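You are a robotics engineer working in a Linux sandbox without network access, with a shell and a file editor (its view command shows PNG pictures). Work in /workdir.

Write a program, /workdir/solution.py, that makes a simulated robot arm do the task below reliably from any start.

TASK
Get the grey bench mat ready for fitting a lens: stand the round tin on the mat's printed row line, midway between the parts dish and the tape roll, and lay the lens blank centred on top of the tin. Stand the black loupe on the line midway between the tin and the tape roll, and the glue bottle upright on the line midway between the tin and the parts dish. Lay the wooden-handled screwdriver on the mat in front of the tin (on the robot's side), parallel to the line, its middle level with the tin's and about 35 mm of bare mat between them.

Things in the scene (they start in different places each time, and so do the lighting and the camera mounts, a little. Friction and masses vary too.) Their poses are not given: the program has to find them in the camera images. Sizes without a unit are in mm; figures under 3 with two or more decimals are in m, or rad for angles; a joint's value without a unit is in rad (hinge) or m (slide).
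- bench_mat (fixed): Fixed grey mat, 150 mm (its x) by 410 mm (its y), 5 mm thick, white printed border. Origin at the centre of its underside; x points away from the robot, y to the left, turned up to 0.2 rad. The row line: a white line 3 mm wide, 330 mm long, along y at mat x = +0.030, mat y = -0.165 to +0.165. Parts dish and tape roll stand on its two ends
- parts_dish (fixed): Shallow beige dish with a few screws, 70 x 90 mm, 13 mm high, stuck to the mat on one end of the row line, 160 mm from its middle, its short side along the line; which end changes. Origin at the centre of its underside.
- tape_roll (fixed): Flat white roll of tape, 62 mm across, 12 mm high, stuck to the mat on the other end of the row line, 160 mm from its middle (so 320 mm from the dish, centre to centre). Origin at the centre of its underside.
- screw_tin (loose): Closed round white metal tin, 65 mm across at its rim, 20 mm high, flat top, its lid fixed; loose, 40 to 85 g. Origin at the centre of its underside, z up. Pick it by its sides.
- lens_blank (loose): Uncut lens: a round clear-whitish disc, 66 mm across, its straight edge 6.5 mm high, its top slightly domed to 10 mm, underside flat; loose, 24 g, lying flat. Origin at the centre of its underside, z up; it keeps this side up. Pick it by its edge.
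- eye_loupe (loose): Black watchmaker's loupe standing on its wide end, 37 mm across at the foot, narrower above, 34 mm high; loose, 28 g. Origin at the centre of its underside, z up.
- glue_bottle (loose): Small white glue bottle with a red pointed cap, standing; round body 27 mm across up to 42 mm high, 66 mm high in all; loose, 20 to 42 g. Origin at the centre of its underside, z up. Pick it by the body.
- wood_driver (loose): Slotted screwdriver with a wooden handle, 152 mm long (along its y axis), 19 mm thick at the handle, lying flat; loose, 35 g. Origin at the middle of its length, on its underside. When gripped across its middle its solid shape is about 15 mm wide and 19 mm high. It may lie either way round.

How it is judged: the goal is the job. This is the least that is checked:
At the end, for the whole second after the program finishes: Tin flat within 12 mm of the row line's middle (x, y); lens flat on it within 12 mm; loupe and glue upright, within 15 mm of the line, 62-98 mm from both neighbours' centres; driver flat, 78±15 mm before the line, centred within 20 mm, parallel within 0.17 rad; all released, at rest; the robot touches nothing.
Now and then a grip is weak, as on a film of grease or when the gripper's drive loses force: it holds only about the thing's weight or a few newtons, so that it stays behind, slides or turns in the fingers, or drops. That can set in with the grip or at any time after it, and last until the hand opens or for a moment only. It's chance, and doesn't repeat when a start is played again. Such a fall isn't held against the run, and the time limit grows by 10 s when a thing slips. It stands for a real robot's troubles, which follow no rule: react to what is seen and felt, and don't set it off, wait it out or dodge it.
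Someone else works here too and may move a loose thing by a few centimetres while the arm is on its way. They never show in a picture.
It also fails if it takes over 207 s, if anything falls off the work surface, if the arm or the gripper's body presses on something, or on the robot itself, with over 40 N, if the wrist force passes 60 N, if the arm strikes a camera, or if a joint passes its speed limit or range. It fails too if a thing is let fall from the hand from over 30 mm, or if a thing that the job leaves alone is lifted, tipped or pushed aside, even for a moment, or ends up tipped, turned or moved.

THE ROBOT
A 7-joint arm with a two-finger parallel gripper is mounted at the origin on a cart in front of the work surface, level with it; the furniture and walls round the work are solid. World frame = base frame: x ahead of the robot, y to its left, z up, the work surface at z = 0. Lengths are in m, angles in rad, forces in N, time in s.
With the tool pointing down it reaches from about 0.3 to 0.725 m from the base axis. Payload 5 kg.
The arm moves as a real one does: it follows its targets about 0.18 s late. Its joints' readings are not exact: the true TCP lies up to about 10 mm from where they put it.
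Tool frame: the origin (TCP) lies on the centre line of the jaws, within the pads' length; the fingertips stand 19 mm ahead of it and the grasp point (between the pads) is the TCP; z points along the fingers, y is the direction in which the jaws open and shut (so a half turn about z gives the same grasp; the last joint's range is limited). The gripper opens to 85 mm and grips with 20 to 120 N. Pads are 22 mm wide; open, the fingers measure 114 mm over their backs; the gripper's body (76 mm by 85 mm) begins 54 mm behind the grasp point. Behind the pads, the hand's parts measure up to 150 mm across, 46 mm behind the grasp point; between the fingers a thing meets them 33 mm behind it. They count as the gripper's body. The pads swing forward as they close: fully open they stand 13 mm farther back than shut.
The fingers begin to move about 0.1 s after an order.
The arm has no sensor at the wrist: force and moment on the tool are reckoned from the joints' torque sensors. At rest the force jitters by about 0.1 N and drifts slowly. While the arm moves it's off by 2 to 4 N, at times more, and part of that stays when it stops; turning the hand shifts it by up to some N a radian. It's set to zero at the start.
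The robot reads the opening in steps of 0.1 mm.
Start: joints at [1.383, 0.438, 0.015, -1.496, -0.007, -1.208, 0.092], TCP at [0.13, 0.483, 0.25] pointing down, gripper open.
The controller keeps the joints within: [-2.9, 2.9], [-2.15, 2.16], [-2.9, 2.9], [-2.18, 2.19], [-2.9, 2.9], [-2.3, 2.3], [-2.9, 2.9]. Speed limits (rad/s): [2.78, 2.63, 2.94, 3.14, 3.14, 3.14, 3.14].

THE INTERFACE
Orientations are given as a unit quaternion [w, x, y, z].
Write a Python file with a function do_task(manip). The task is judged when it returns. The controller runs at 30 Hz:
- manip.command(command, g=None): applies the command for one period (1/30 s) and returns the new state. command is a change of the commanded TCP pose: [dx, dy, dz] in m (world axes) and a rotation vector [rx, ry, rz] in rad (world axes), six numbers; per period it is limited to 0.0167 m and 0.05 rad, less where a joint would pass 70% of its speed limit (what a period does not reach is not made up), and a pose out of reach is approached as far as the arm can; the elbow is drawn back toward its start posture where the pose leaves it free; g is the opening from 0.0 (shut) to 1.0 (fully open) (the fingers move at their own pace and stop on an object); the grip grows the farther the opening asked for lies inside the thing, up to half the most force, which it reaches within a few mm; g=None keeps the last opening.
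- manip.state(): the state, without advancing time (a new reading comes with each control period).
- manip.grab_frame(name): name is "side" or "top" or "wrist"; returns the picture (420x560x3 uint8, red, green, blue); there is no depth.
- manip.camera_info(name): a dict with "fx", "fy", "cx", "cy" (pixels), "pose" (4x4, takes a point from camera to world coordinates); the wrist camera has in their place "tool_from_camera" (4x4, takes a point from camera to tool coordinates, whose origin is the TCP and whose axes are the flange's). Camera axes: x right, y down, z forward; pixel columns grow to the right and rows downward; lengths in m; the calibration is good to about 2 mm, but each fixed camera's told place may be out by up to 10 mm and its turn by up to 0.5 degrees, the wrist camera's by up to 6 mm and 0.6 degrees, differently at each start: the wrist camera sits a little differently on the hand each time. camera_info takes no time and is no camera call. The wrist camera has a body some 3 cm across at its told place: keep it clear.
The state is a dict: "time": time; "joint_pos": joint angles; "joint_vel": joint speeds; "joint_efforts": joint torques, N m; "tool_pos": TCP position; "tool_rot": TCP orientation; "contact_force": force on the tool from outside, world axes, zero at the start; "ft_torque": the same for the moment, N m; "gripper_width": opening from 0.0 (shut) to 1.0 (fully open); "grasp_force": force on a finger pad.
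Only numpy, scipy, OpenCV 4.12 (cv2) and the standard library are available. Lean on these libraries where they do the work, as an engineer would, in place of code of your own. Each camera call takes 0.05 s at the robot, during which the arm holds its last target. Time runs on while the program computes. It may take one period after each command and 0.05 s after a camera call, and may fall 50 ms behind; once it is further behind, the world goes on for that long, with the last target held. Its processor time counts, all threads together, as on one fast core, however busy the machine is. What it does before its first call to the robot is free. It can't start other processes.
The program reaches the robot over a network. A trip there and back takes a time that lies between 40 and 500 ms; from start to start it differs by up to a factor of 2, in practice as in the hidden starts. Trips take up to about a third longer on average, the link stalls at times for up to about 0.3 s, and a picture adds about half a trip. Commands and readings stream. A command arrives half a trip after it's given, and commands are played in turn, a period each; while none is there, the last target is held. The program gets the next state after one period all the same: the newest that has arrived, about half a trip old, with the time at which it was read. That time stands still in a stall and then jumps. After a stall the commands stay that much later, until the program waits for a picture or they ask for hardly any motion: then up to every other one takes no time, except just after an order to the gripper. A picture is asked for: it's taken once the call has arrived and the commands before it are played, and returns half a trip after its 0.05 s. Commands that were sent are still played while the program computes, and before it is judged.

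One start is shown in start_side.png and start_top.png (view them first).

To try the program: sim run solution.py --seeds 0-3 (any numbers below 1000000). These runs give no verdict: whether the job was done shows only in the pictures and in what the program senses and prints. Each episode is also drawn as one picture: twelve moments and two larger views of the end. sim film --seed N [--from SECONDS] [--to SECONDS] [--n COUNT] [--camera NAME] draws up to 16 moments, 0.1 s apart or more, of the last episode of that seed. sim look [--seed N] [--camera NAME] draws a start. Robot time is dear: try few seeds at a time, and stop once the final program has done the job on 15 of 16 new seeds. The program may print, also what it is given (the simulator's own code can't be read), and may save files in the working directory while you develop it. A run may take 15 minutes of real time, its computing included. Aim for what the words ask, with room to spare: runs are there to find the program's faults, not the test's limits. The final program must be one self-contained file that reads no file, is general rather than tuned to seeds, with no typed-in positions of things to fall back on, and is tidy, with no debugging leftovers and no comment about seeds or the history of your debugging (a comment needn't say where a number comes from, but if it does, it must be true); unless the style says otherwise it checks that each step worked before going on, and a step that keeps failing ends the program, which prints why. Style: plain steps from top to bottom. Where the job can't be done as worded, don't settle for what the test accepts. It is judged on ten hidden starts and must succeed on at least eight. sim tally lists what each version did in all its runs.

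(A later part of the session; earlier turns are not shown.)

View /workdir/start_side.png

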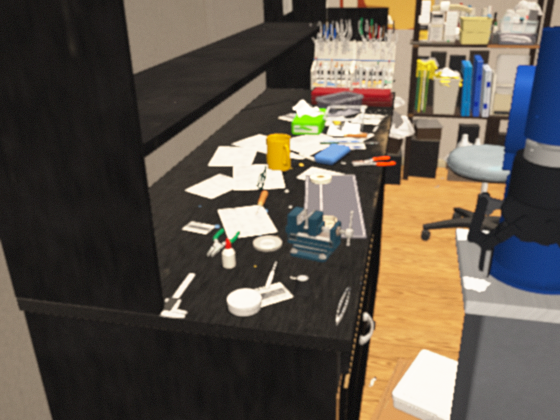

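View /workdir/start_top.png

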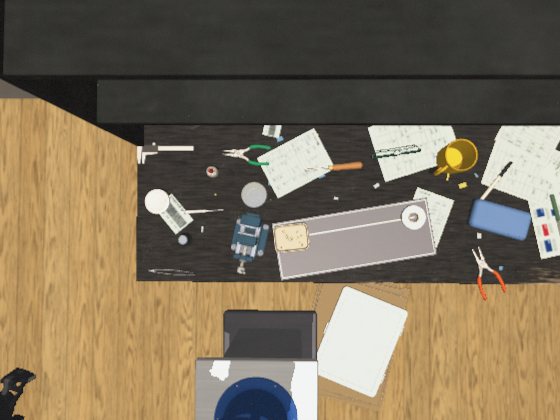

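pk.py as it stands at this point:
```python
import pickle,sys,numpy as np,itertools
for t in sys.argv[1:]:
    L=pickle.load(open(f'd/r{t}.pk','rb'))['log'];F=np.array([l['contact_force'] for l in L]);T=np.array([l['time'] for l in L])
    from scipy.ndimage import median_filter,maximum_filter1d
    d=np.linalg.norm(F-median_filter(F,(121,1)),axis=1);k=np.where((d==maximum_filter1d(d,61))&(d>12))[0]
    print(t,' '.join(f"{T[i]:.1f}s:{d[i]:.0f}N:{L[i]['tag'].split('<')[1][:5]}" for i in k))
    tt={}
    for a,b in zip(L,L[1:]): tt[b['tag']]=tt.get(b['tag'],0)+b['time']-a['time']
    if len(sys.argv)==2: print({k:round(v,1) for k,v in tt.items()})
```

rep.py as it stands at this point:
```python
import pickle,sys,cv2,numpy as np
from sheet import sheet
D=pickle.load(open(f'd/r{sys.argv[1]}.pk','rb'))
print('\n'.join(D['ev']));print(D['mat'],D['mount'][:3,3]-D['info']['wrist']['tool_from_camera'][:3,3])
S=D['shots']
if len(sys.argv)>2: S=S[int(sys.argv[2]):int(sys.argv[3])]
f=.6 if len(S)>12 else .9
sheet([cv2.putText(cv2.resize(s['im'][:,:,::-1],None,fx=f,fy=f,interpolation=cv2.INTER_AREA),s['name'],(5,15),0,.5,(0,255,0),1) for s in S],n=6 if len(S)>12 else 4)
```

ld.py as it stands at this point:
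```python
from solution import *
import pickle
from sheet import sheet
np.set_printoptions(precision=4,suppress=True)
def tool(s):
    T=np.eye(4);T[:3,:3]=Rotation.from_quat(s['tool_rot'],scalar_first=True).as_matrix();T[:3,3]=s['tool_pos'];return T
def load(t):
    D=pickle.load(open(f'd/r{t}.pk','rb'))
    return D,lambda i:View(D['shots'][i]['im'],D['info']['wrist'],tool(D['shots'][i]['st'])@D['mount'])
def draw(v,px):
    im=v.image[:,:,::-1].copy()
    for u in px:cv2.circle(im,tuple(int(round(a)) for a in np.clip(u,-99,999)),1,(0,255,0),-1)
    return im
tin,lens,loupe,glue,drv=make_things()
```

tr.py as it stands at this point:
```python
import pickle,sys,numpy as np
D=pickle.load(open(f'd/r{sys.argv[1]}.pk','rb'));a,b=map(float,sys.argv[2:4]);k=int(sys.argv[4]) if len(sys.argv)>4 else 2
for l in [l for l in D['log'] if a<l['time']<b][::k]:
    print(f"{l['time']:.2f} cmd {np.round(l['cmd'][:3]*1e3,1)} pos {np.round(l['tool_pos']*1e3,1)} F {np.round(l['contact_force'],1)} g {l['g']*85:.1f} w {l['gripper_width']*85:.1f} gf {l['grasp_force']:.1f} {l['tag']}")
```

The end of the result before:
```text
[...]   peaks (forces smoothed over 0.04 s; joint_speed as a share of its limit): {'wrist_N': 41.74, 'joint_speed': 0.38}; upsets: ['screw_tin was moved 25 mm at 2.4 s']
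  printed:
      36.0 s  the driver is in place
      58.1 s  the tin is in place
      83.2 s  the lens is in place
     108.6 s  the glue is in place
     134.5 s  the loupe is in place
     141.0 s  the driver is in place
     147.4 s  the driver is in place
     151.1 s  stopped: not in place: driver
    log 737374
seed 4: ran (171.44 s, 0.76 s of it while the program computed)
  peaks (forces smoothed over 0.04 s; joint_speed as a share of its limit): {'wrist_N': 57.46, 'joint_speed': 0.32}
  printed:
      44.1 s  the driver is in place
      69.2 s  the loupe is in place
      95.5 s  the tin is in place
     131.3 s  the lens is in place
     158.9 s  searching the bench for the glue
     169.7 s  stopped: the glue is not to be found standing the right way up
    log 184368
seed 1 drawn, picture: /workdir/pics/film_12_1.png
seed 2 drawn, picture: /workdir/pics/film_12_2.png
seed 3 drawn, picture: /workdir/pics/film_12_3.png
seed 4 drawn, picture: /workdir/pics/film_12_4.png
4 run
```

```bash
cd /workdir; for t in 174011 952503 737374 184368; do python3 pk.py $t; done; python3 rep.py 184368; python3 - <<'E'
from ld import *
out=[]
for t in ('174011','952503','737374'):
    D,V=load(t);print('\n'.join(D['ev'][-7:]));out.append(D['shots'][-1]['im'][:,:,::-1])
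sheet(out,'m2.png',3)
E
```

View /workdir/m.png

View /workdir/m2.png

```text
174011 14.9s:36N:measu 25.4s:20N:grip 38.7s:13N:open 52.7s:22N:grip 65.8s:19N:open 79.3s:22N:lift 91.8s:20N:g 104.8s:32N:grip 116.7s:23N:open 128.9s:21N:settl 131.5s:18N:grip 146.0s:22N:g
{'follow<measure_mat': 5.0, 'follow<look_at': 2.8, 'wait<settle': 23.7, 'look<look_at': 2.1, 'wait<creep_down': 5.1, 'creep_down<g': 33.6, 'follow<hover': 14.6, 'look<observe': 11.5, 'follow<pick': 12.1, 'grip<g': 6.8, 'follow<grip': 2.1, 'wait<grip': 1.8, 'follow<lift': 2.8, 'look<lift': 3.3, 'follow<carry': 15.2, 'look<place': 3.5, 'follow<place': 4.0, 'wait<open': 3.6, 'follow<move': 5.0, 'follow<inspect': 5.7, 'look<inspect': 2.2}
952503 14.0s:39N:measu 23.2s:13N:grip 61.3s:14N:open 73.8s:36N:grip 85.3s:18N:open 97.2s:29N:pick 113.6s:24N:open 127.2s:21N:lift 139.9s:16N:g
{'follow<measure_mat': 5.3, 'follow<look_at': 2.8, 'wait<settle': 20.9, 'look<look_at': 1.8, 'wait<creep_down': 4.8, 'creep_down<g': 29.8, 'follow<hover': 14.7, 'look<observe': 9.4, 'follow<pick': 12.1, 'grip<g': 6.8, 'follow<grip': 2.1, 'wait<grip': 2.4, 'follow<lift': 2.8, 'look<lift': 2.8, 'follow<carry': 17.3, 'look<place': 2.8, 'follow<place': 3.4, 'wait<open': 3.2, 'follow<move': 4.9, 'follow<inspect': 5.1, 'look<inspect': 1.9}
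737374 13.0s:42N:measu 33.4s:14N:g 55.9s:26N:open 67.3s:14N:settl 69.4s:18N:grip 106.4s:23N:open 119.0s:35N:grip 131.8s:25N:open
{'follow<measure_mat': 5.2, 'follow<look_at': 2.8, 'wait<settle': 19.7, 'look<look_at': 1.4, 'wait<creep_down': 3.8, 'creep_down<g': 27.6, 'follow<hover': 15.4, 'look<observe': 7.9, 'follow<pick': 12.1, 'grip<g': 6.2, 'follow<grip': 2.2, 'wait<grip': 2.0, 'follow<lift': 2.8, 'look<lift': 2.3, 'follow<carry': 18.2, 'look<place': 2.3, 'follow<place': 3.1, 'wait<open': 3.0, 'follow<move': 5.0, 'follow<inspect': 5.7, 'look<inspect': 1.5}
184368 17.3s:34N:measu 28.0s:18N:settl 66.5s:21N:open 80.3s:40N:lift 92.8s:16N:open 116.3s:57N:lift 128.2s:17N:g 142.6s:19N:settl 154.7s:26N:open
{'follow<measure_mat': 5.3, 'follow<look_at': 2.7, 'wait<settle': 27.7, 'look<look_at': 2.4, 'wait<creep_down': 5.7, 'creep_down<g': 30.2, 'follow<hover': 11.8, 'look<observe': 12.6, 'follow<pick': 12.2, 'grip<g': 7.1, 'follow<grip': 2.2, 'wait<grip': 1.3, 'follow<lift': 2.8, 'look<lift': 3.5, 'follow<carry': 16.8, 'look<place': 3.7, 'follow<place': 3.8, 'wait<open': 3.8, 'follow<move': 5.1, 'follow<settle': 2.7, 'follow<locate': 5.5}
  16.6 #3 creep_down [0.0046] -> 0.0167
  20.2 #4 measure ['', 'driver', [0.6663, -0.1678, 0.0059], 0.09] -> [[0.6662, -0.1653, 0.0059], 1.4776]
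  20.2 #4 error ['driver'] -> 26.0636
  22.7 #5 measure ['', 'driver', [0.6662, -0.1653, 0.0059], 0.07] -> [[0.6649, -0.1656, 0.0059], 1.476]
  24.9 #5 creep_down [0.0301] -> None
  27.4 #5 grip [0.017] -> True
  29.3 #6 sag ['', 'driver'] -> 0.004
  33.0 #7 sag ['', 'driver'] -> 0.004
  40.9 #7 creep_down [0.0291] -> 0.0341
  44.1 #8 measure ['', 'driver', [0.46, -0.2771, 0.0109], 0.09] -> [[0.4609, -0.2769, 0.0109], 1.4141]
  44.1 #8 error ['driver'] -> 0.0939
  44.1 #8 say ['the driver is in place'] -> None
  47.2 #9 measure ['', 'loupe', [0.6, -0.0034, 0.0059], 0.09] -> [[0.5978, 0.0025, 0.0044], 0.0]
  47.2 #9 error ['loupe'] -> 31.2678
  49.5 #10 measure ['', 'loupe', [0.5978, 0.0025, 0.0044], 0.07] -> [[0.5972, 0.0037, 0.0014], 0.0]
  51.7 #10 creep_down [0.0254] -> None
  54.2 #10 grip [0.035] -> True
  56.1 #11 sag ['', 'loupe'] -> 0
  59.9 #12 sag ['', 'loupe'] -> 0
  66.0 #12 creep_down [0.0289] -> 0.0311
  69.2 #13 measure ['', 'loupe', [0.5491, -0.2109, 0.0109], 0.09] -> [[0.5509, -0.2108, 0.0101], 0.0]
  69.2 #13 error ['loupe'] -> 0.2453
  69.2 #13 say ['the loupe is in place'] -> None
  72.6 #14 measure ['', 'tin', [0.488, 0.1926, 0.0059], 0.09] -> [[0.4847, 0.1983, 0.0034], 0.0]
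  72.6 #14 error ['tin'] -> 70.1152
  75.2 #15 measure ['', 'tin', [0.4847, 0.1983, 0.0034], 0.07] -> [[0.4831, 0.1993, 0.0041], 0.0]
  77.4 #15 creep_down [0.0216] -> None
  80.1 #15 grip [0.065] -> True
  82.1 #16 sag ['', 'tin'] -> 0.0027
  87.7 #17 sag ['', 'tin'] -> 0
  92.2 #17 creep_down [0.0224] -> 0.029
  95.5 #18 measure ['', 'tin', [0.536, -0.2898, 0.0109], 0.09] -> [[0.5381, -0.2874, 0.0074], 0.0]
  95.5 #18 error ['tin'] -> 0.4612
  95.5 #18 say ['the tin is in place'] -> None
  99.0 #19 measure ['', 'lens', [0.654, 0.1306, 0.0059], 0.09] -> [[0.6494, 0.1389, 0.0059], 0.0]
  99.0 #19 error ['lens'] -> inf
  99.0 #19 error ['tin'] -> 0.4612
 101.5 #20 measure ['', 'lens', [0.6494, 0.1389, 0.0059], 0.07] -> [[0.6479, 0.1376, 0.0046], 0.0]
 104.8 #20 creep_down [-0.0001] -> 0.0128
 115.8 #20 grip [0.066] -> True
 117.9 #21 sag ['', 'lens'] -> 0.004
 122.6 #22 sag ['', 'lens'] -> 0.004
 122.6 #22 measure ['', 'tin', [0.5381, -0.2874, 0.0074], 0.06] -> [[0.5368, -0.2886, 0.0081], 0.0]
 128.2 #22 creep_down [0.0381] -> 0.0464
 131.3 #23 measure ['', 'lens', [0.536, -0.2898, 0.0309], 0.09] -> [[0.5381, -0.2878, 0.0305], 0.0]
 131.3 #23 error ['lens'] -> 0.0572
 131.3 #23 say ['the lens is in place'] -> None
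 135.1 #24 measure ['', 'glue', [0.6089, 0.2567, 0.0059], 0.09] -> [[0.6028, 0.2659, 0.0053], 0.0]
 135.1 #24 error ['glue'] -> 91.378
 137.2 #25 measure ['', 'glue', [0.6028, 0.2659, 0.0053], 0.07] -> [[0.6024, 0.2655, 0.0049], 0.0]
 139.9 #25 creep_down [0.0437] -> None
 142.0 #25 grip [0.027] -> True
 143.9 #26 sag ['', 'glue'] -> 0.0002
 150.2 #27 sag ['', 'glue'] -> 0.0001
 154.7 #27 creep_down [0.0436] -> 0.0485
 157.7 #28 measure ['', 'glue', [0.5228, -0.3687, 0.0109], 0.09] -> None
 158.9 #29 measure ['', 'glue', [0.5228, -0.3687, 0.0109], 0.09] -> None
 158.9 #29 say ['searching the bench for the glue'] -> None
 169.7 #31 measure ['', 'glue', [0.5243, -0.3661, 0.0109], 0.09] -> None
 169.7 #31 say ['stopped: the glue is not to be found standing the right way up'] -> None
[ 0.50639545 -0.28485925  0.01085077 -0.16515613] [ 0.00082707  0.00028413 -0.00291272]
 163.8 #32 error ['driver'] -> 0.1762
 163.8 #32 say ['the driver is in place'] -> None
 167.6 #33 measure ['', 'driver', [0.4437, -0.2505, 0.0106], 0.05] -> [[0.4598, -0.3221, 0.0106], -1.3648]
 167.6 #33 measure ['', 'loupe', [0.5338, -0.315, 0.0113], 0.05] -> [[0.5337, -0.3125, 0.009], 0.0]
 167.6 #33 measure ['', 'glue', [0.5065, -0.1578, 0.0072], 0.05] -> [[0.5056, -0.1581, 0.0097], 0.0]
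 167.7 #33 measure ['', 'lens', [0.5226, -0.2357, 0.029], 0.05] -> [[0.5205, -0.2361, 0.0286], 0.0]
 167.7 #33 say ['stopped: not in place: driver'] -> None
 155.1 #32 error ['glue'] -> 0.2545
 155.1 #32 say ['the glue is in place'] -> None
 157.8 #33 measure ['', 'driver', [0.4327, -0.2972, 0.0109], 0.05] -> [[0.4387, -0.295, 0.0109], 1.3904]
 157.8 #33 measure ['', 'loupe', [0.5221, -0.2313, 0.0136], 0.05] -> [[0.5268, -0.2309, 0.0109], 0.0]
 157.8 #33 measure ['', 'glue', [0.495, -0.3875, 0.0101], 0.05] -> None
 157.8 #33 measure ['', 'lens', [0.5094, -0.3084, 0.0285], 0.05] -> [[0.5123, -0.3088, 0.0287], 0.0]
 157.8 #33 say ['stopped: not in place: glue'] -> None
 147.4 #32 error ['driver'] -> 0.1748
 147.4 #32 say ['the driver is in place'] -> None
 151.1 #33 measure ['', 'driver', [0.4284, -0.3123, 0.0108], 0.05] -> [[0.4324, -0.3855, 0.0108], -1.5322]
 151.1 #33 measure ['', 'loupe', [0.5027, -0.2311, 0.0101], 0.05] -> [[0.5028, -0.2297, 0.0089], 0.0]
 151.1 #33 measure ['', 'glue', [0.508, -0.3907, 0.0085], 0.05] -> [[0.5078, -0.3893, 0.0104], 0.0]
 151.2 #33 measure ['', 'lens', [0.5054, -0.3068, 0.03], 0.05] -> [[0.5051, -0.3051, 0.0293], 0.0]
 151.2 #33 say ['stopped: not in place: driver'] -> None
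```

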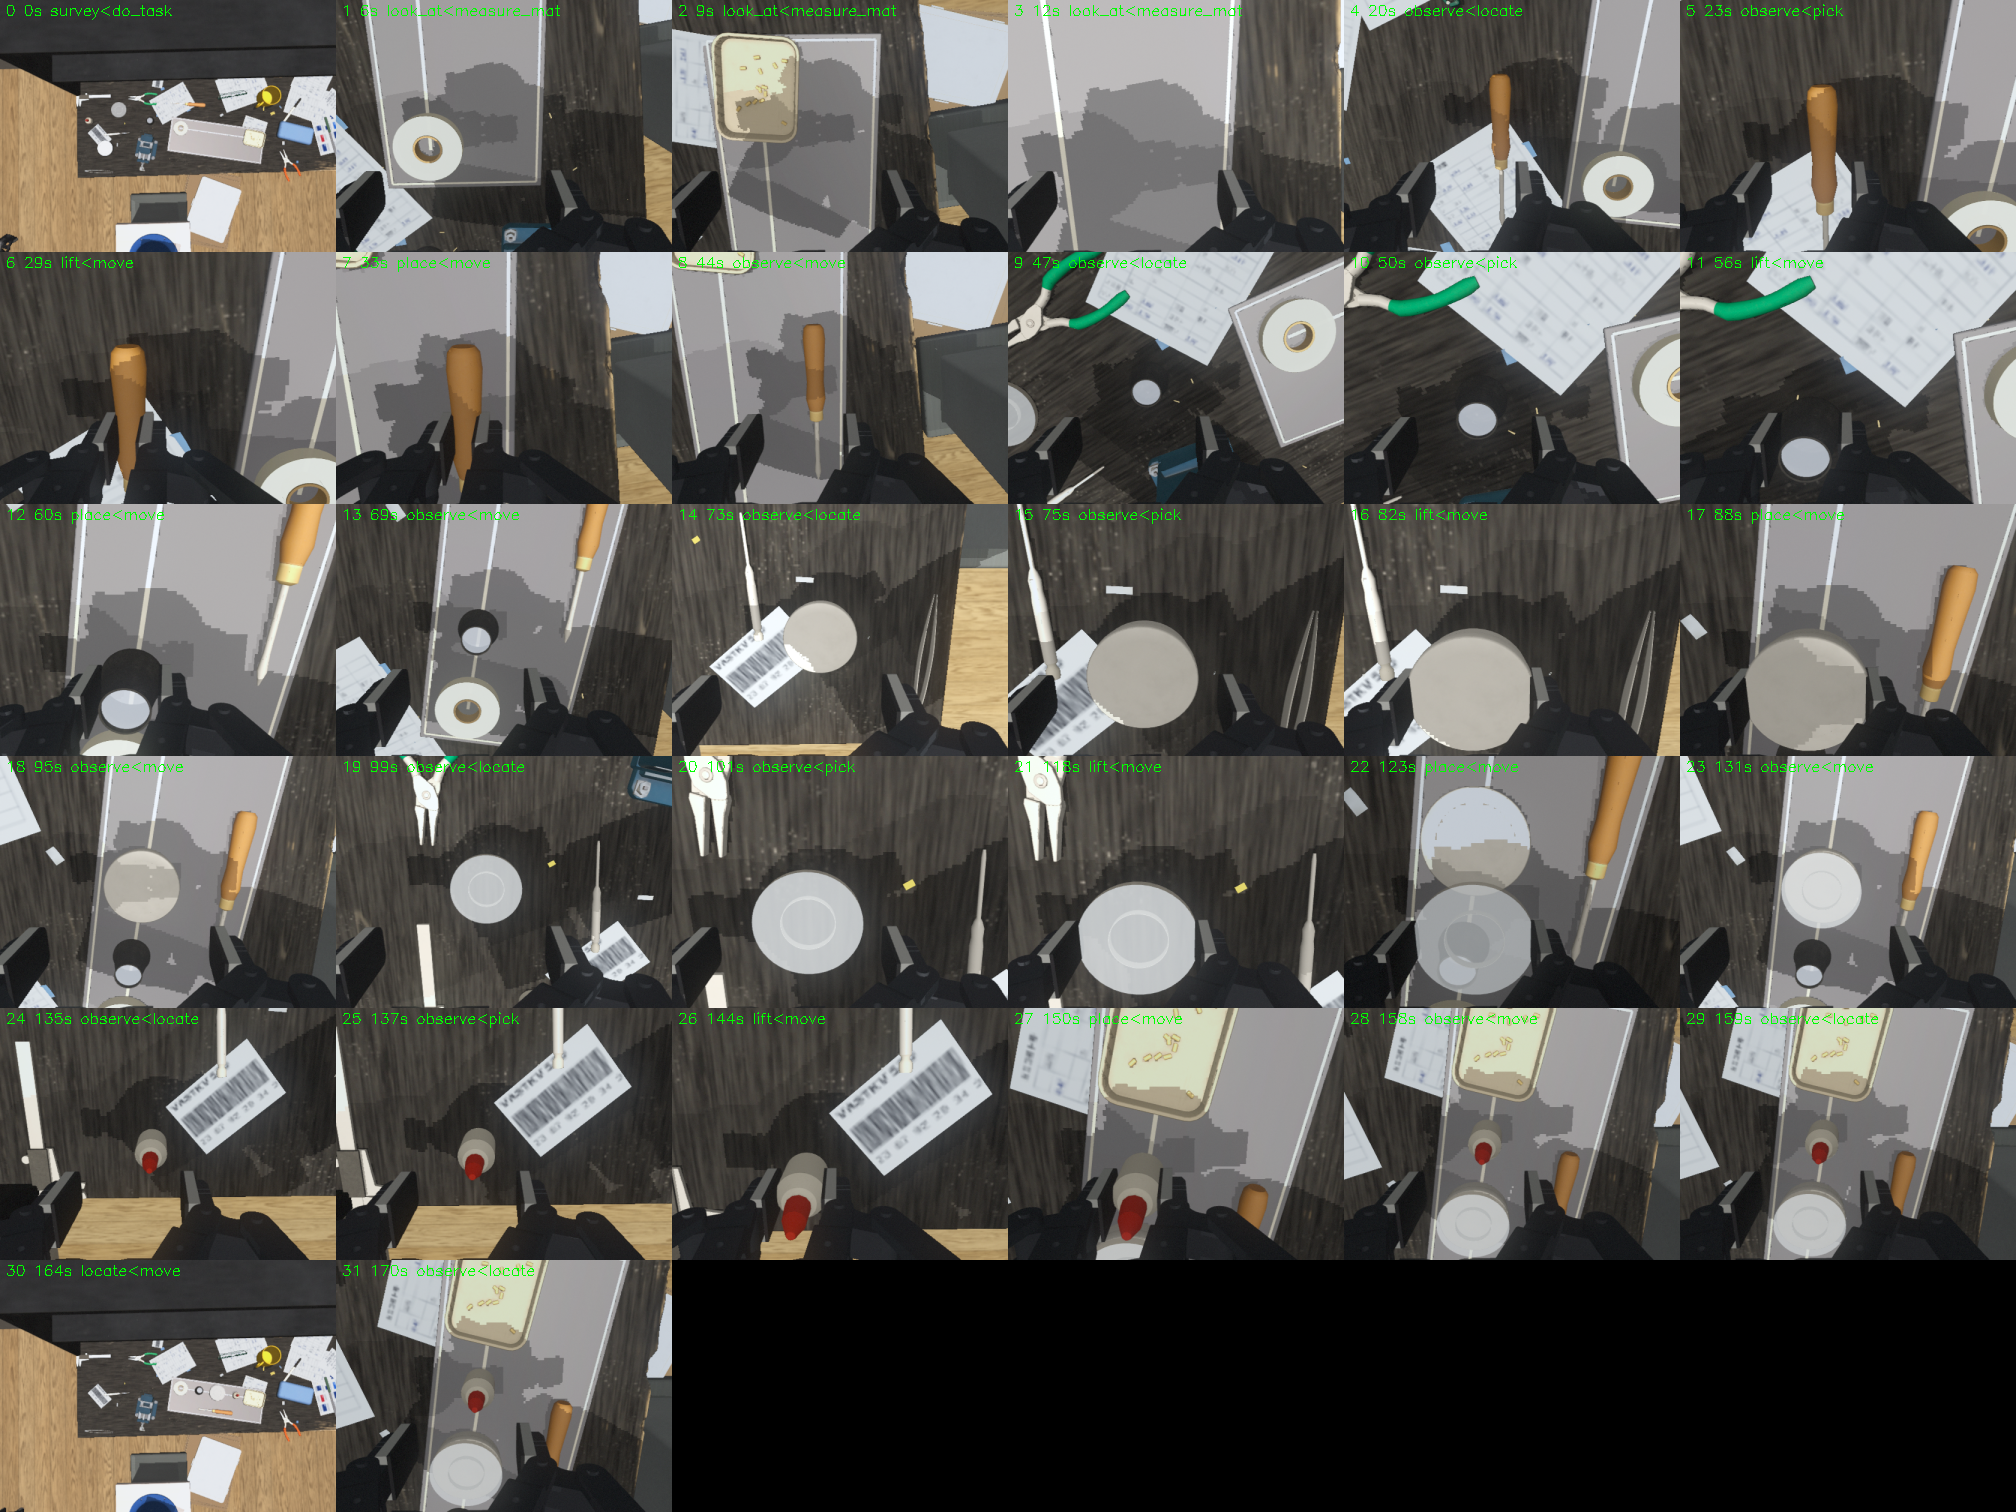

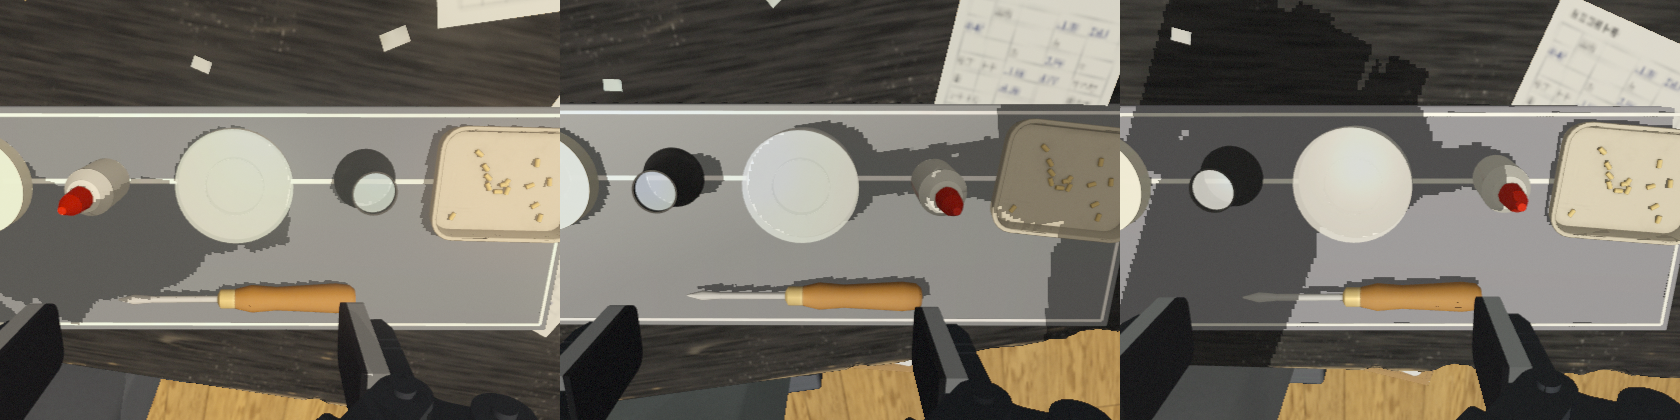

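```bash
cd /workdir; python3 tr.py 184368 104.3 117 5;  python3 tr.py 184368 79.3 81 3; python3 tr.py 184368 33 41.5 8
```

```text
104.33 cmd [647.9 137.6  12.4] pos [647.7 137.8  14. ] F [ 3.8  4.3 -0. ] g 85.0 w 85.0 gf 0.0 creep_down<g
104.50 cmd [647.9 137.6  12.4] pos [648.4 138.   14. ] F [4.3 3.9 0.5] g 85.0 w 85.0 gf 0.0 creep_down<g
104.62 cmd [647.9 137.6  11.9] pos [648.1 137.8  13.1] F [ 4.3  3.5 -0.1] g 85.0 w 85.0 gf 0.0 creep_down<g
104.83 cmd [647.9 137.6  13.8] pos [648.  137.8  12.8] F [3.4 4.9 6.4] g 85.0 w 85.0 gf 3.2 follow<pick
104.99 cmd [647.9 137.6  14.8] pos [648.  137.8  12.8] F [3.4 4.8 6.3] g 85.0 w 85.0 gf 3.2 follow<pick
105.17 cmd [647.9 137.6  18.3] pos [648.  137.8  12.8] F [3.4 4.9 6.5] g 85.0 w 85.0 gf 3.2 follow<pick
105.33 cmd [647.9 137.6  20.2] pos [648.  137.8  12.8] F [3.3 4.9 6.4] g 85.0 w 85.0 gf 3.2 follow<pick
105.50 cmd [647.9 137.6  20.2] pos [648.  137.8  12.8] F [3.4 4.8 6.4] g 85.0 w 85.0 gf 3.2 wait<settle
105.67 cmd [647.9 137.6  20.2] pos [648.  137.8  12.8] F [3.4 4.9 6.4] g 85.0 w 85.0 gf 3.2 wait<settle
105.84 cmd [647.9 137.6  20.2] pos [648.  137.8  12.8] F [5.1 1.8 7. ] g 85.0 w 85.0 gf 3.5 wait<settle
105.96 cmd [647.9 137.6  20.2] pos [647.9 137.8  12.8] F [8.7 2.7 6.1] g 85.0 w 85.0 gf 3.0 wait<settle
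106.17 cmd [647.9 137.6  20.2] pos [647.9 137.8  12.8] F [8.9 2.2 6.4] g 85.0 w 85.0 gf 3.2 wait<settle
106.33 cmd [647.9 137.6  20.2] pos [647.9 137.8  12.8] F [9.  2.2 6.4] g 85.0 w 85.0 gf 3.1 wait<settle
106.50 cmd [647.9 137.6  20.2] pos [647.9 137.8  12.8] F [9.  2.2 6.4] g 85.0 w 85.0 gf 3.2 wait<settle
106.66 cmd [647.9 137.6  20.2] pos [647.9 137.8  12.8] F [9.  2.2 6.4] g 85.0 w 85.0 gf 3.2 wait<settle
106.83 cmd [647.9 137.6  20.2] pos [647.9 137.8  12.8] F [8.9 2.2 6.4] g 85.0 w 85.0 gf 3.2 wait<settle
107.01 cmd [647.9 137.6  20.2] pos [647.9 137.8  12.8] F [8.9 2.3 6.3] g 85.0 w 85.0 gf 3.2 wait<settle
107.13 cmd [647.9 137.6  20.2] pos [647.9 137.8  12.8] F [8.9 2.3 6.3] g 85.0 w 85.0 gf 3.2 wait<settle
107.31 cmd [647.9 137.6  20.2] pos [647.9 137.8  12.8] F [8.9 2.3 6.3] g 85.0 w 85.0 gf 3.2 wait<settle
107.47 cmd [647.9 137.6  20.2] pos [647.9 137.8  12.8] F [9.  2.2 6.3] g 85.0 w 85.0 gf 3.2 wait<settle
107.67 cmd [647.9 137.6  20.2] pos [647.9 137.8  12.8] F [9.  2.3 6.2] g 85.0 w 85.0 gf 3.2 wait<settle
107.84 cmd [647.9 137.6  20.2] pos [647.9 137.8  12.8] F [8.9 2.3 6.3] g 85.0 w 85.0 gf 3.2 wait<settle
108.01 cmd [647.9 137.8  12.8] pos [647.9 137.8  12.8] F [8.9 2.3 6.2] g 85.0 w 85.0 gf 3.2 follow<settle
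108.17 cmd [647.9 137.8  13.3] pos [647.9 137.8  12.8] F [8.9 2.3 6.2] g 85.0 w 85.0 gf 3.2 follow<settle
108.32 cmd [647.9 137.8  14.5] pos [647.9 137.8  12.8] F [8.9 2.3 6.2] g 85.0 w 85.0 gf 3.2 follow<settle
108.50 cmd [647.9 137.7  16.1] pos [647.9 137.8  12.8] F [9.  2.3 6.2] g 85.0 w 85.0 gf 3.2 follow<settle
108.55 cmd [647.9 137.7  17.8] pos [647.9 137.8  12.8] F [9.  2.3 6.2] g 85.0 w 85.0 gf 3.2 follow<settle
108.79 cmd [647.9 137.6  19.2] pos [646.3 137.6  16.2] F [3.1 4.  1.1] g 85.0 w 85.0 gf 0.0 follow<settle
109.00 cmd [647.9 137.6  20. ] pos [647.2 138.2  21.7] F [ 3.7  3.4 -0.1] g 85.0 w 85.0 gf 0.0 follow<settle
109.17 cmd [647.9 137.6  20.2] pos [646.9 138.1  22.5] F [2.8 2.2 0. ] g 85.0 w 85.0 gf 0.0 follow<settle
109.33 cmd [647.9 137.6  20.2] pos [647.3 138.4  24.2] F [ 2.7  3.  -0.7] g 85.0 w 85.0 gf 0.0 wait<settle
109.50 cmd [647.9 137.6  20.2] pos [647.9 138.3  26.6] F [ 3.7  3.7 -0.9] g 85.0 w 85.0 gf 0.0 wait<settle
109.67 cmd [647.9 137.6  20.2] pos [648.  138.2  27.7] F [ 3.8  3.3 -1. ] g 85.0 w 85.0 gf 0.0 wait<settle
109.83 cmd [647.9 137.6  20.2] pos [648.  138.2  28.2] F [ 3.9  3.3 -0.8] g 85.0 w 85.0 gf 0.0 wait<settle
109.96 cmd [647.9 137.6  20.2] pos [648.  138.2  28.2] F [ 4.1  3.4 -0.8] g 85.0 w 85.0 gf 0.0 wait<settle
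110.17 cmd [647.9 137.6  20.2] pos [648.  138.2  28.2] F [ 4.1  3.3 -0.9] g 85.0 w 85.0 gf 0.0 wait<settle
110.33 cmd [647.9 137.6  20.2] pos [648.  138.2  28.2] F [ 4.1  3.3 -0.9] g 85.0 w 85.0 gf 0.0 wait<settle
110.49 cmd [647.9 137.6  20.2] pos [648.  138.2  28.2] F [ 4.1  3.3 -0.9] g 85.0 w 85.0 gf 0.0 wait<settle
110.67 cmd [647.9 137.6  20.2] pos [648.  138.2  28.2] F [ 4.1  3.3 -0.9] g 85.0 w 85.0 gf 0.0 wait<settle
110.78 cmd [647.9 137.6  20.2] pos [648.  138.2  28.2] F [ 4.   3.2 -0.9] g 85.0 w 85.0 gf 0.0 wait<settle
111.01 cmd [647.9 137.6  20.2] pos [647.8 138.5  28.1] F [ 4.1  3.5 -0.5] g 85.0 w 85.0 gf 0.0 wait<settle
111.17 cmd [647.9 137.6  20.2] pos [647.8 138.5  28.2] F [ 4.2  3.4 -0.4] g 85.0 w 85.0 gf 0.0 wait<settle
111.33 cmd [647.9 137.6  20.2] pos [647.8 138.5  28.2] F [ 4.2  3.4 -0.5] g 85.0 w 85.0 gf 0.0 wait<settle
111.50 cmd [647.9 137.6  20.2] pos [647.8 138.5  28.1] F [ 4.2  3.4 -0.6] g 85.0 w 85.0 gf 0.0 wait<settle
111.63 cmd [647.9 137.6  20.2] pos [647.8 138.5  28.1] F [ 4.2  3.4 -0.6] g 85.0 w 85.0 gf 0.0 wait<settle
111.79 cmd [647.8 138.5  28. ] pos [647.8 138.5  28.1] F [ 4.2  3.4 -0.6] g 85.0 w 85.0 gf 0.0 follow<settle
111.94 cmd [647.8 138.4  27.4] pos [647.8 138.5  28.2] F [ 4.1  3.4 -0.6] g 85.0 w 85.0 gf 0.0 follow<settle
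112.16 cmd [647.9 138.3  26.1] pos [647.8 138.5  28.1] F [ 4.1  3.4 -0.6] g 85.0 w 85.0 gf 0.0 follow<settle
112.33 cmd [647.9 138.1  24.5] pos [647.8 138.5  28.1] F [ 4.1  3.4 -0.6] g 85.0 w 85.0 gf 0.0 follow<settle
112.51 cmd [647.9 137.9  22.8] pos [647.8 138.5  28.2] F [ 4.2  3.5 -0.6] g 85.0 w 85.0 gf 0.0 follow<settle
112.64 cmd [647.9 137.7  21.4] pos [647.8 138.5  28.2] F [ 4.1  3.6 -0.5] g 85.0 w 85.0 gf 0.0 follow<settle
112.83 cmd [647.9 137.6  20.5] pos [648.  137.6  28.2] F [ 4.   3.7 -0.8] g 85.0 w 85.0 gf 0.0 follow<settle
113.00 cmd [647.9 137.6  20.3] pos [648.6 137.6  28.2] F [ 3.3  2.8 -0.7] g 85.0 w 85.0 gf 0.0 follow<settle
113.17 cmd [647.9 137.6  20.2] pos [649.3 137.3  25.4] F [4.1 3.9 0.4] g 85.0 w 85.0 gf 0.0 wait<settle
113.32 cmd [647.9 137.6  20.2] pos [648.7 137.1  22.3] F [3.7 3.6 0.8] g 85.0 w 85.0 gf 0.0 wait<settle
113.50 cmd [647.9 137.6  20.2] pos [648.8 137.2  21.1] F [4.  2.8 0.7] g 74.8 w 85.0 gf 0.0 grip<g
113.65 cmd [647.9 137.6  20.2] pos [649.2 136.9  21.2] F [3.5 2.6 0.9] g 71.8 w 85.0 gf 0.0 grip<g
113.78 cmd [647.9 137.6  20.2] pos [649.3 136.8  21.2] F [3.2 3.  1.1] g 68.8 w 85.0 gf 0.0 grip<g
113.98 cmd [647.9 137.6  20.2] pos [648.4 136.6  20.6] F [ 3.6  3.3 -0. ] g 65.8 w 84.4 gf 0.0 grip<g
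114.16 cmd [647.9 137.6  20.2] pos [648.3 136.5  20.6] F [3.5 3.3 0.1] g 65.0 w 72.6 gf 0.0 grip<g
114.33 cmd [647.9 137.6  20.2] pos [648.3 136.5  20.6] F [3.3 3.4 0.2] g 64.1 w 69.5 gf 0.0 grip<g
114.47 cmd [647.9 137.6  20.2] pos [648.3 136.5  20.6] F [3.3 3.5 0.1] g 63.3 w 67.1 gf 0.0 grip<g
114.67 cmd [647.9 137.6  20.2] pos [648.3 136.5  20.6] F [3.5 3.4 1.2] g 62.5 w 65.1 gf 0.6 grip<g
114.83 cmd [647.9 137.6  20.4] pos [648.4 136.5  20.7] F [2.9 3.5 8.8] g 62.1 w 64.6 gf 5.6 follow<grip
115.00 cmd [647.9 137.6  22.9] pos [648.4 136.5  20.8] F [ 1.   4.  20.5] g 62.1 w 64.0 gf 16.0 follow<grip
115.17 cmd [647.9 137.6  24.2] pos [648.5 136.5  20.9] F [-1.4  4.4 32.8] g 62.1 w 63.4 gf 27.9 follow<grip
115.32 cmd [647.9 137.6  24.2] pos [648.5 136.5  20.9] F [-3.4  5.  43.1] g 56.8 w 63.0 gf 38.1 wait<grip
115.51 cmd [647.9 137.6  24.2] pos [648.5 136.5  20.9] F [-3.4  5.  43.1] g 56.8 w 63.0 gf 38.1 wait<grip
115.67 cmd [647.9 137.6  24.2] pos [648.5 136.5  20.9] F [-3.3  5.  43.2] g 56.8 w 63.0 gf 38.1 wait<grip
115.83 cmd [647.9 137.6  24.3] pos [648.6 136.5  21. ] F [-6.   5.9 56.2] g 56.8 w 62.4 gf 51.6 follow<lift
116.01 cmd [647.9 137.6  28.4] pos [648.6 136.5  21. ] F [-6.   5.9 56.2] g 56.8 w 62.4 gf 51.6 follow<lift
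116.17 cmd [647.9 137.6  37.6] pos [648.6 136.5  21. ] F [-6.   5.8 56.2] g 56.8 w 62.4 gf 51.6 follow<lift
116.34 cmd [647.9 137.6  40.2] pos [648.6 136.5  21. ] F [-5.9  5.9 56.2] g 56.8 w 62.4 gf 51.6 follow<lift
116.49 cmd [647.9 137.6  40.2] pos [648.5 136.5  21. ] F [-0.7  7.2 51.9] g 56.8 w 62.4 gf 52.4 wait<settle
116.66 cmd [647.9 137.6  40.2] pos [646.8 135.3  23.1] F [ 3.5  2.8 -1.4] g 56.8 w 61.5 gf 65.0 wait<settle
116.84 cmd [647.9 137.6  40.2] pos [645.9 133.4  33. ] F [ 3.8  3.  -1.2] g 56.8 w 61.5 gf 65.0 wait<settle
116.97 cmd [647.9 137.6  40.2] pos [647.9 133.6  38.6] F [ 4.1  3.  -0.5] g 56.8 w 61.5 gf 65.0 wait<settle
79.33 cmd [483.1 199.3  21.6] pos [483.1 199.5  21.8] F [3.9 2.7 0. ] g 60.0 w 62.8 gf 0.0 grip<g
79.41 cmd [483.1 199.3  21.6] pos [483.1 199.5  21.8] F [ 3.9  2.7 -0. ] g 59.5 w 62.5 gf 0.0 grip<g
79.56 cmd [483.1 199.3  21.6] pos [483.7 199.8  22.1] F [4.  3.1 0.1] g 59.0 w 61.9 gf 0.2 grip<g
79.61 cmd [483.1 199.3  21.6] pos [483.7 199.8  22.1] F [3.8 3.1 0.4] g 58.5 w 61.5 gf 1.2 grip<g
79.75 cmd [483.1 199.3  21.6] pos [483.7 199.8  22.2] F [3.3 3.4 6.2] g 58.1 w 61.0 gf 7.9 follow<grip
79.85 cmd [483.1 199.3  22. ] pos [483.7 199.8  22.2] F [ 1.7  3.7 12.7] g 58.1 w 60.7 gf 14.8 follow<grip
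79.95 cmd [483.1 199.3  23.6] pos [483.7 199.8  22.3] F [ 0.3  4.2 20.3] g 58.1 w 60.3 gf 23.0 follow<grip
80.04 cmd [483.1 199.3  25.2] pos [483.7 199.8  22.3] F [-1.2  4.8 28.5] g 58.1 w 60.0 gf 31.8 follow<grip
80.11 cmd [483.1 199.3  25.6] pos [483.7 199.8  22.3] F [-2.9  4.8 33.6] g 58.1 w 59.8 gf 38.1 follow<grip
80.25 cmd [483.1 199.3  25.7] pos [484.  199.8  22.5] F [-5.1  3.9 35.7] g 53.3 w 59.3 gf 51.7 follow<lift
80.35 cmd [483.1 199.3  27.2] pos [484.  199.8  22.5] F [-5.6  4.4 37. ] g 53.3 w 59.2 gf 55.4 follow<lift
80.46 cmd [483.1 199.3  31.7] pos [484.  199.8  22.5] F [-5.3  4.4 36.2] g 53.3 w 59.2 gf 55.4 follow<lift
80.54 cmd [483.1 199.3  37.5] pos [484.  199.8  22.5] F [-5.   4.9 35.3] g 53.3 w 59.2 gf 55.3 follow<lift
80.66 cmd [483.1 199.3  40.9] pos [484.  199.8  22.7] F [ 0.3  4.2 14.4] g 53.3 w 59.1 gf 55.4 follow<lift
80.75 cmd [483.1 199.3  41.6] pos [484.  199.8  22.7] F [ 2.8  0.9 18.3] g 53.3 w 59.0 gf 60.4 follow<lift
80.84 cmd [483.1 199.3  41.6] pos [483.9 199.8  22.7] F [ 6.2  2.4 13.5] g 53.3 w 59.0 gf 61.1 wait<settle
80.94 cmd [483.1 199.3  41.6] pos [483.  199.4  23.6] F [ 3.   4.1 -1. ] g 53.3 w 58.9 gf 64.1 wait<settle
33.02 cmd [ 455.4 -304.8   50.1] pos [ 455.6 -304.5   50.6] F [ 3.4  2.6 -0.6] g 6.7 w 12.4 gf 58.0 look<place
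33.29 cmd [ 455.4 -304.8   45.6] pos [ 455.6 -304.5   50.7] F [ 3.3  2.6 -0.6] g 6.7 w 12.4 gf 58.0 follow<place
33.56 cmd [ 455.4 -304.8   44.1] pos [ 455.6 -304.5   50.7] F [ 3.4  2.6 -0.6] g 6.7 w 12.4 gf 58.0 wait<creep_down
33.83 cmd [ 455.4 -304.8   44.1] pos [ 457.3 -305.4   50.7] F [3.9 3.  0.1] g 6.7 w 12.4 gf 58.0 wait<creep_down
34.08 cmd [ 455.4 -304.8   44.1] pos [ 456.  -304.8   46.3] F [4.2 3.1 0. ] g 6.7 w 12.4 gf 58.0 wait<creep_down
34.35 cmd [ 455.4 -304.8   43.2] pos [ 455.4 -304.4   44.7] F [4.2 2.8 0.2] g 6.7 w 12.4 gf 58.0 creep_down<g
34.60 cmd [ 455.4 -304.8   43.1] pos [ 455.5 -304.1   44.7] F [3.9 2.5 0.2] g 6.7 w 12.4 gf 58.0 creep_down<g
34.83 cmd [ 455.4 -304.8   42.7] pos [ 454.7 -304.3   44. ] F [ 4.1  2.8 -1. ] g 6.7 w 12.4 gf 58.0 creep_down<g
35.14 cmd [ 455.4 -304.8   41.6] pos [ 455.  -304.1   43.2] F [ 4.2  2.9 -0.1] g 6.7 w 12.4 gf 58.0 creep_down<g
35.40 cmd [ 455.4 -304.8   41.6] pos [ 455.  -304.1   43.2] F [ 4.4  3.  -0.2] g 6.7 w 12.4 gf 58.0 creep_down<g
35.68 cmd [ 455.4 -304.8   41.3] pos [ 455.3 -304.2   42.1] F [ 3.9  3.1 -0.3] g 6.7 w 12.4 gf 58.0 creep_down<g
35.96 cmd [ 455.4 -304.8   40.1] pos [ 454.9 -304.1   41.7] F [3.7 3.5 0.4] g 6.7 w 12.4 gf 58.0 creep_down<g
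36.22 cmd [ 455.4 -304.8   40.1] pos [ 454.9 -304.1   41.7] F [4.  3.7 0.3] g 6.7 w 12.4 gf 58.0 creep_down<g
36.48 cmd [ 455.4 -304.8   39.8] pos [ 455.3 -304.3   40.8] F [4.4 2.8 0. ] g 6.7 w 12.4 gf 58.0 creep_down<g
36.76 cmd [ 455.4 -304.8   38.7] pos [ 455.9 -304.3   40.4] F [ 4.2  3.2 -0.2] g 6.7 w 12.4 gf 58.0 creep_down<g
36.98 cmd [ 455.4 -304.8   38.7] pos [ 455.9 -304.3   40.4] F [ 4.5  3.2 -0.4] g 6.7 w 12.4 gf 58.0 creep_down<g
37.27 cmd [ 455.4 -304.8   38.7] pos [ 455.9 -305.1   40. ] F [ 3.7  3.1 -0.7] g 6.7 w 12.4 gf 58.0 creep_down<g
37.53 cmd [ 455.4 -304.8   38.2] pos [ 455.8 -304.7   39.2] F [ 4.3  3.4 -1.2] g 6.7 w 12.4 gf 58.0 creep_down<g
37.81 cmd [ 455.4 -304.8   37.6] pos [ 455.8 -304.7   39.2] F [ 4.3  3.4 -1.3] g 6.7 w 12.4 gf 58.0 creep_down<g
38.09 cmd [ 455.4 -304.8   37.5] pos [ 455.8 -304.4   39.1] F [ 3.9  2.9 -1.3] g 6.7 w 12.4 gf 58.0 creep_down<g
38.36 cmd [ 455.4 -304.8   37.2] pos [ 456.  -304.5   38.2] F [ 4.1  2.  -0.1] g 6.7 w 12.4 gf 58.0 creep_down<g
38.62 cmd [ 455.4 -304.8   36.4] pos [ 455.9 -304.4   38. ] F [4.7 1.9 0.1] g 6.7 w 12.4 gf 58.0 creep_down<g
38.88 cmd [ 455.4 -304.8   36.4] pos [ 455.9 -304.4   38. ] F [ 4.6  1.9 -0.1] g 6.7 w 12.4 gf 58.0 creep_down<g
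39.16 cmd [ 455.4 -304.8   36.1] pos [ 456.2 -304.6   37.1] F [4.8 3.2 0.7] g 6.7 w 12.4 gf 58.0 creep_down<g
39.41 cmd [ 455.4 -304.8   35.2] pos [ 455.5 -305.2   36.9] F [4.4 3.4 0.6] g 6.7 w 12.4 gf 58.0 creep_down<g
39.68 cmd [ 455.4 -304.8   35.2] pos [ 455.3 -305.4   37. ] F [4.5 3.7 0.3] g 6.7 w 12.4 gf 58.0 creep_down<g
39.92 cmd [ 455.4 -304.8   34.9] pos [ 455.4 -304.3   35.9] F [3.8 3.4 0.1] g 6.7 w 12.4 gf 58.0 creep_down<g
40.19 cmd [ 455.4 -304.8   33.8] pos [ 455.2 -304.2   35.4] F [3.6 3.4 0.5] g 6.7 w 12.4 gf 58.0 creep_down<g
40.48 cmd [ 455.4 -304.8   33.8] pos [ 455.2 -304.2   35.4] F [3.6 3.4 0.5] g 6.7 w 12.4 gf 58.0 creep_down<g
40.76 cmd [ 455.4 -304.8   33.8] pos [ 455.6 -304.4   35. ] F [4.6 2.5 0.3] g 6.7 w 12.4 gf 58.0 creep_down<g
40.97 cmd [ 455.4 -304.8   35.1] pos [ 455.4 -304.3   34.1] F [3.1 4.2 8.4] g 45.0 w 12.4 gf 59.0 wait<open
41.28 cmd [ 455.4 -304.8   35.1] pos [ 455.4 -304.3   34.1] F [3.  4.1 8.4] g 45.0 w 12.4 gf 59.0 wait<open
```

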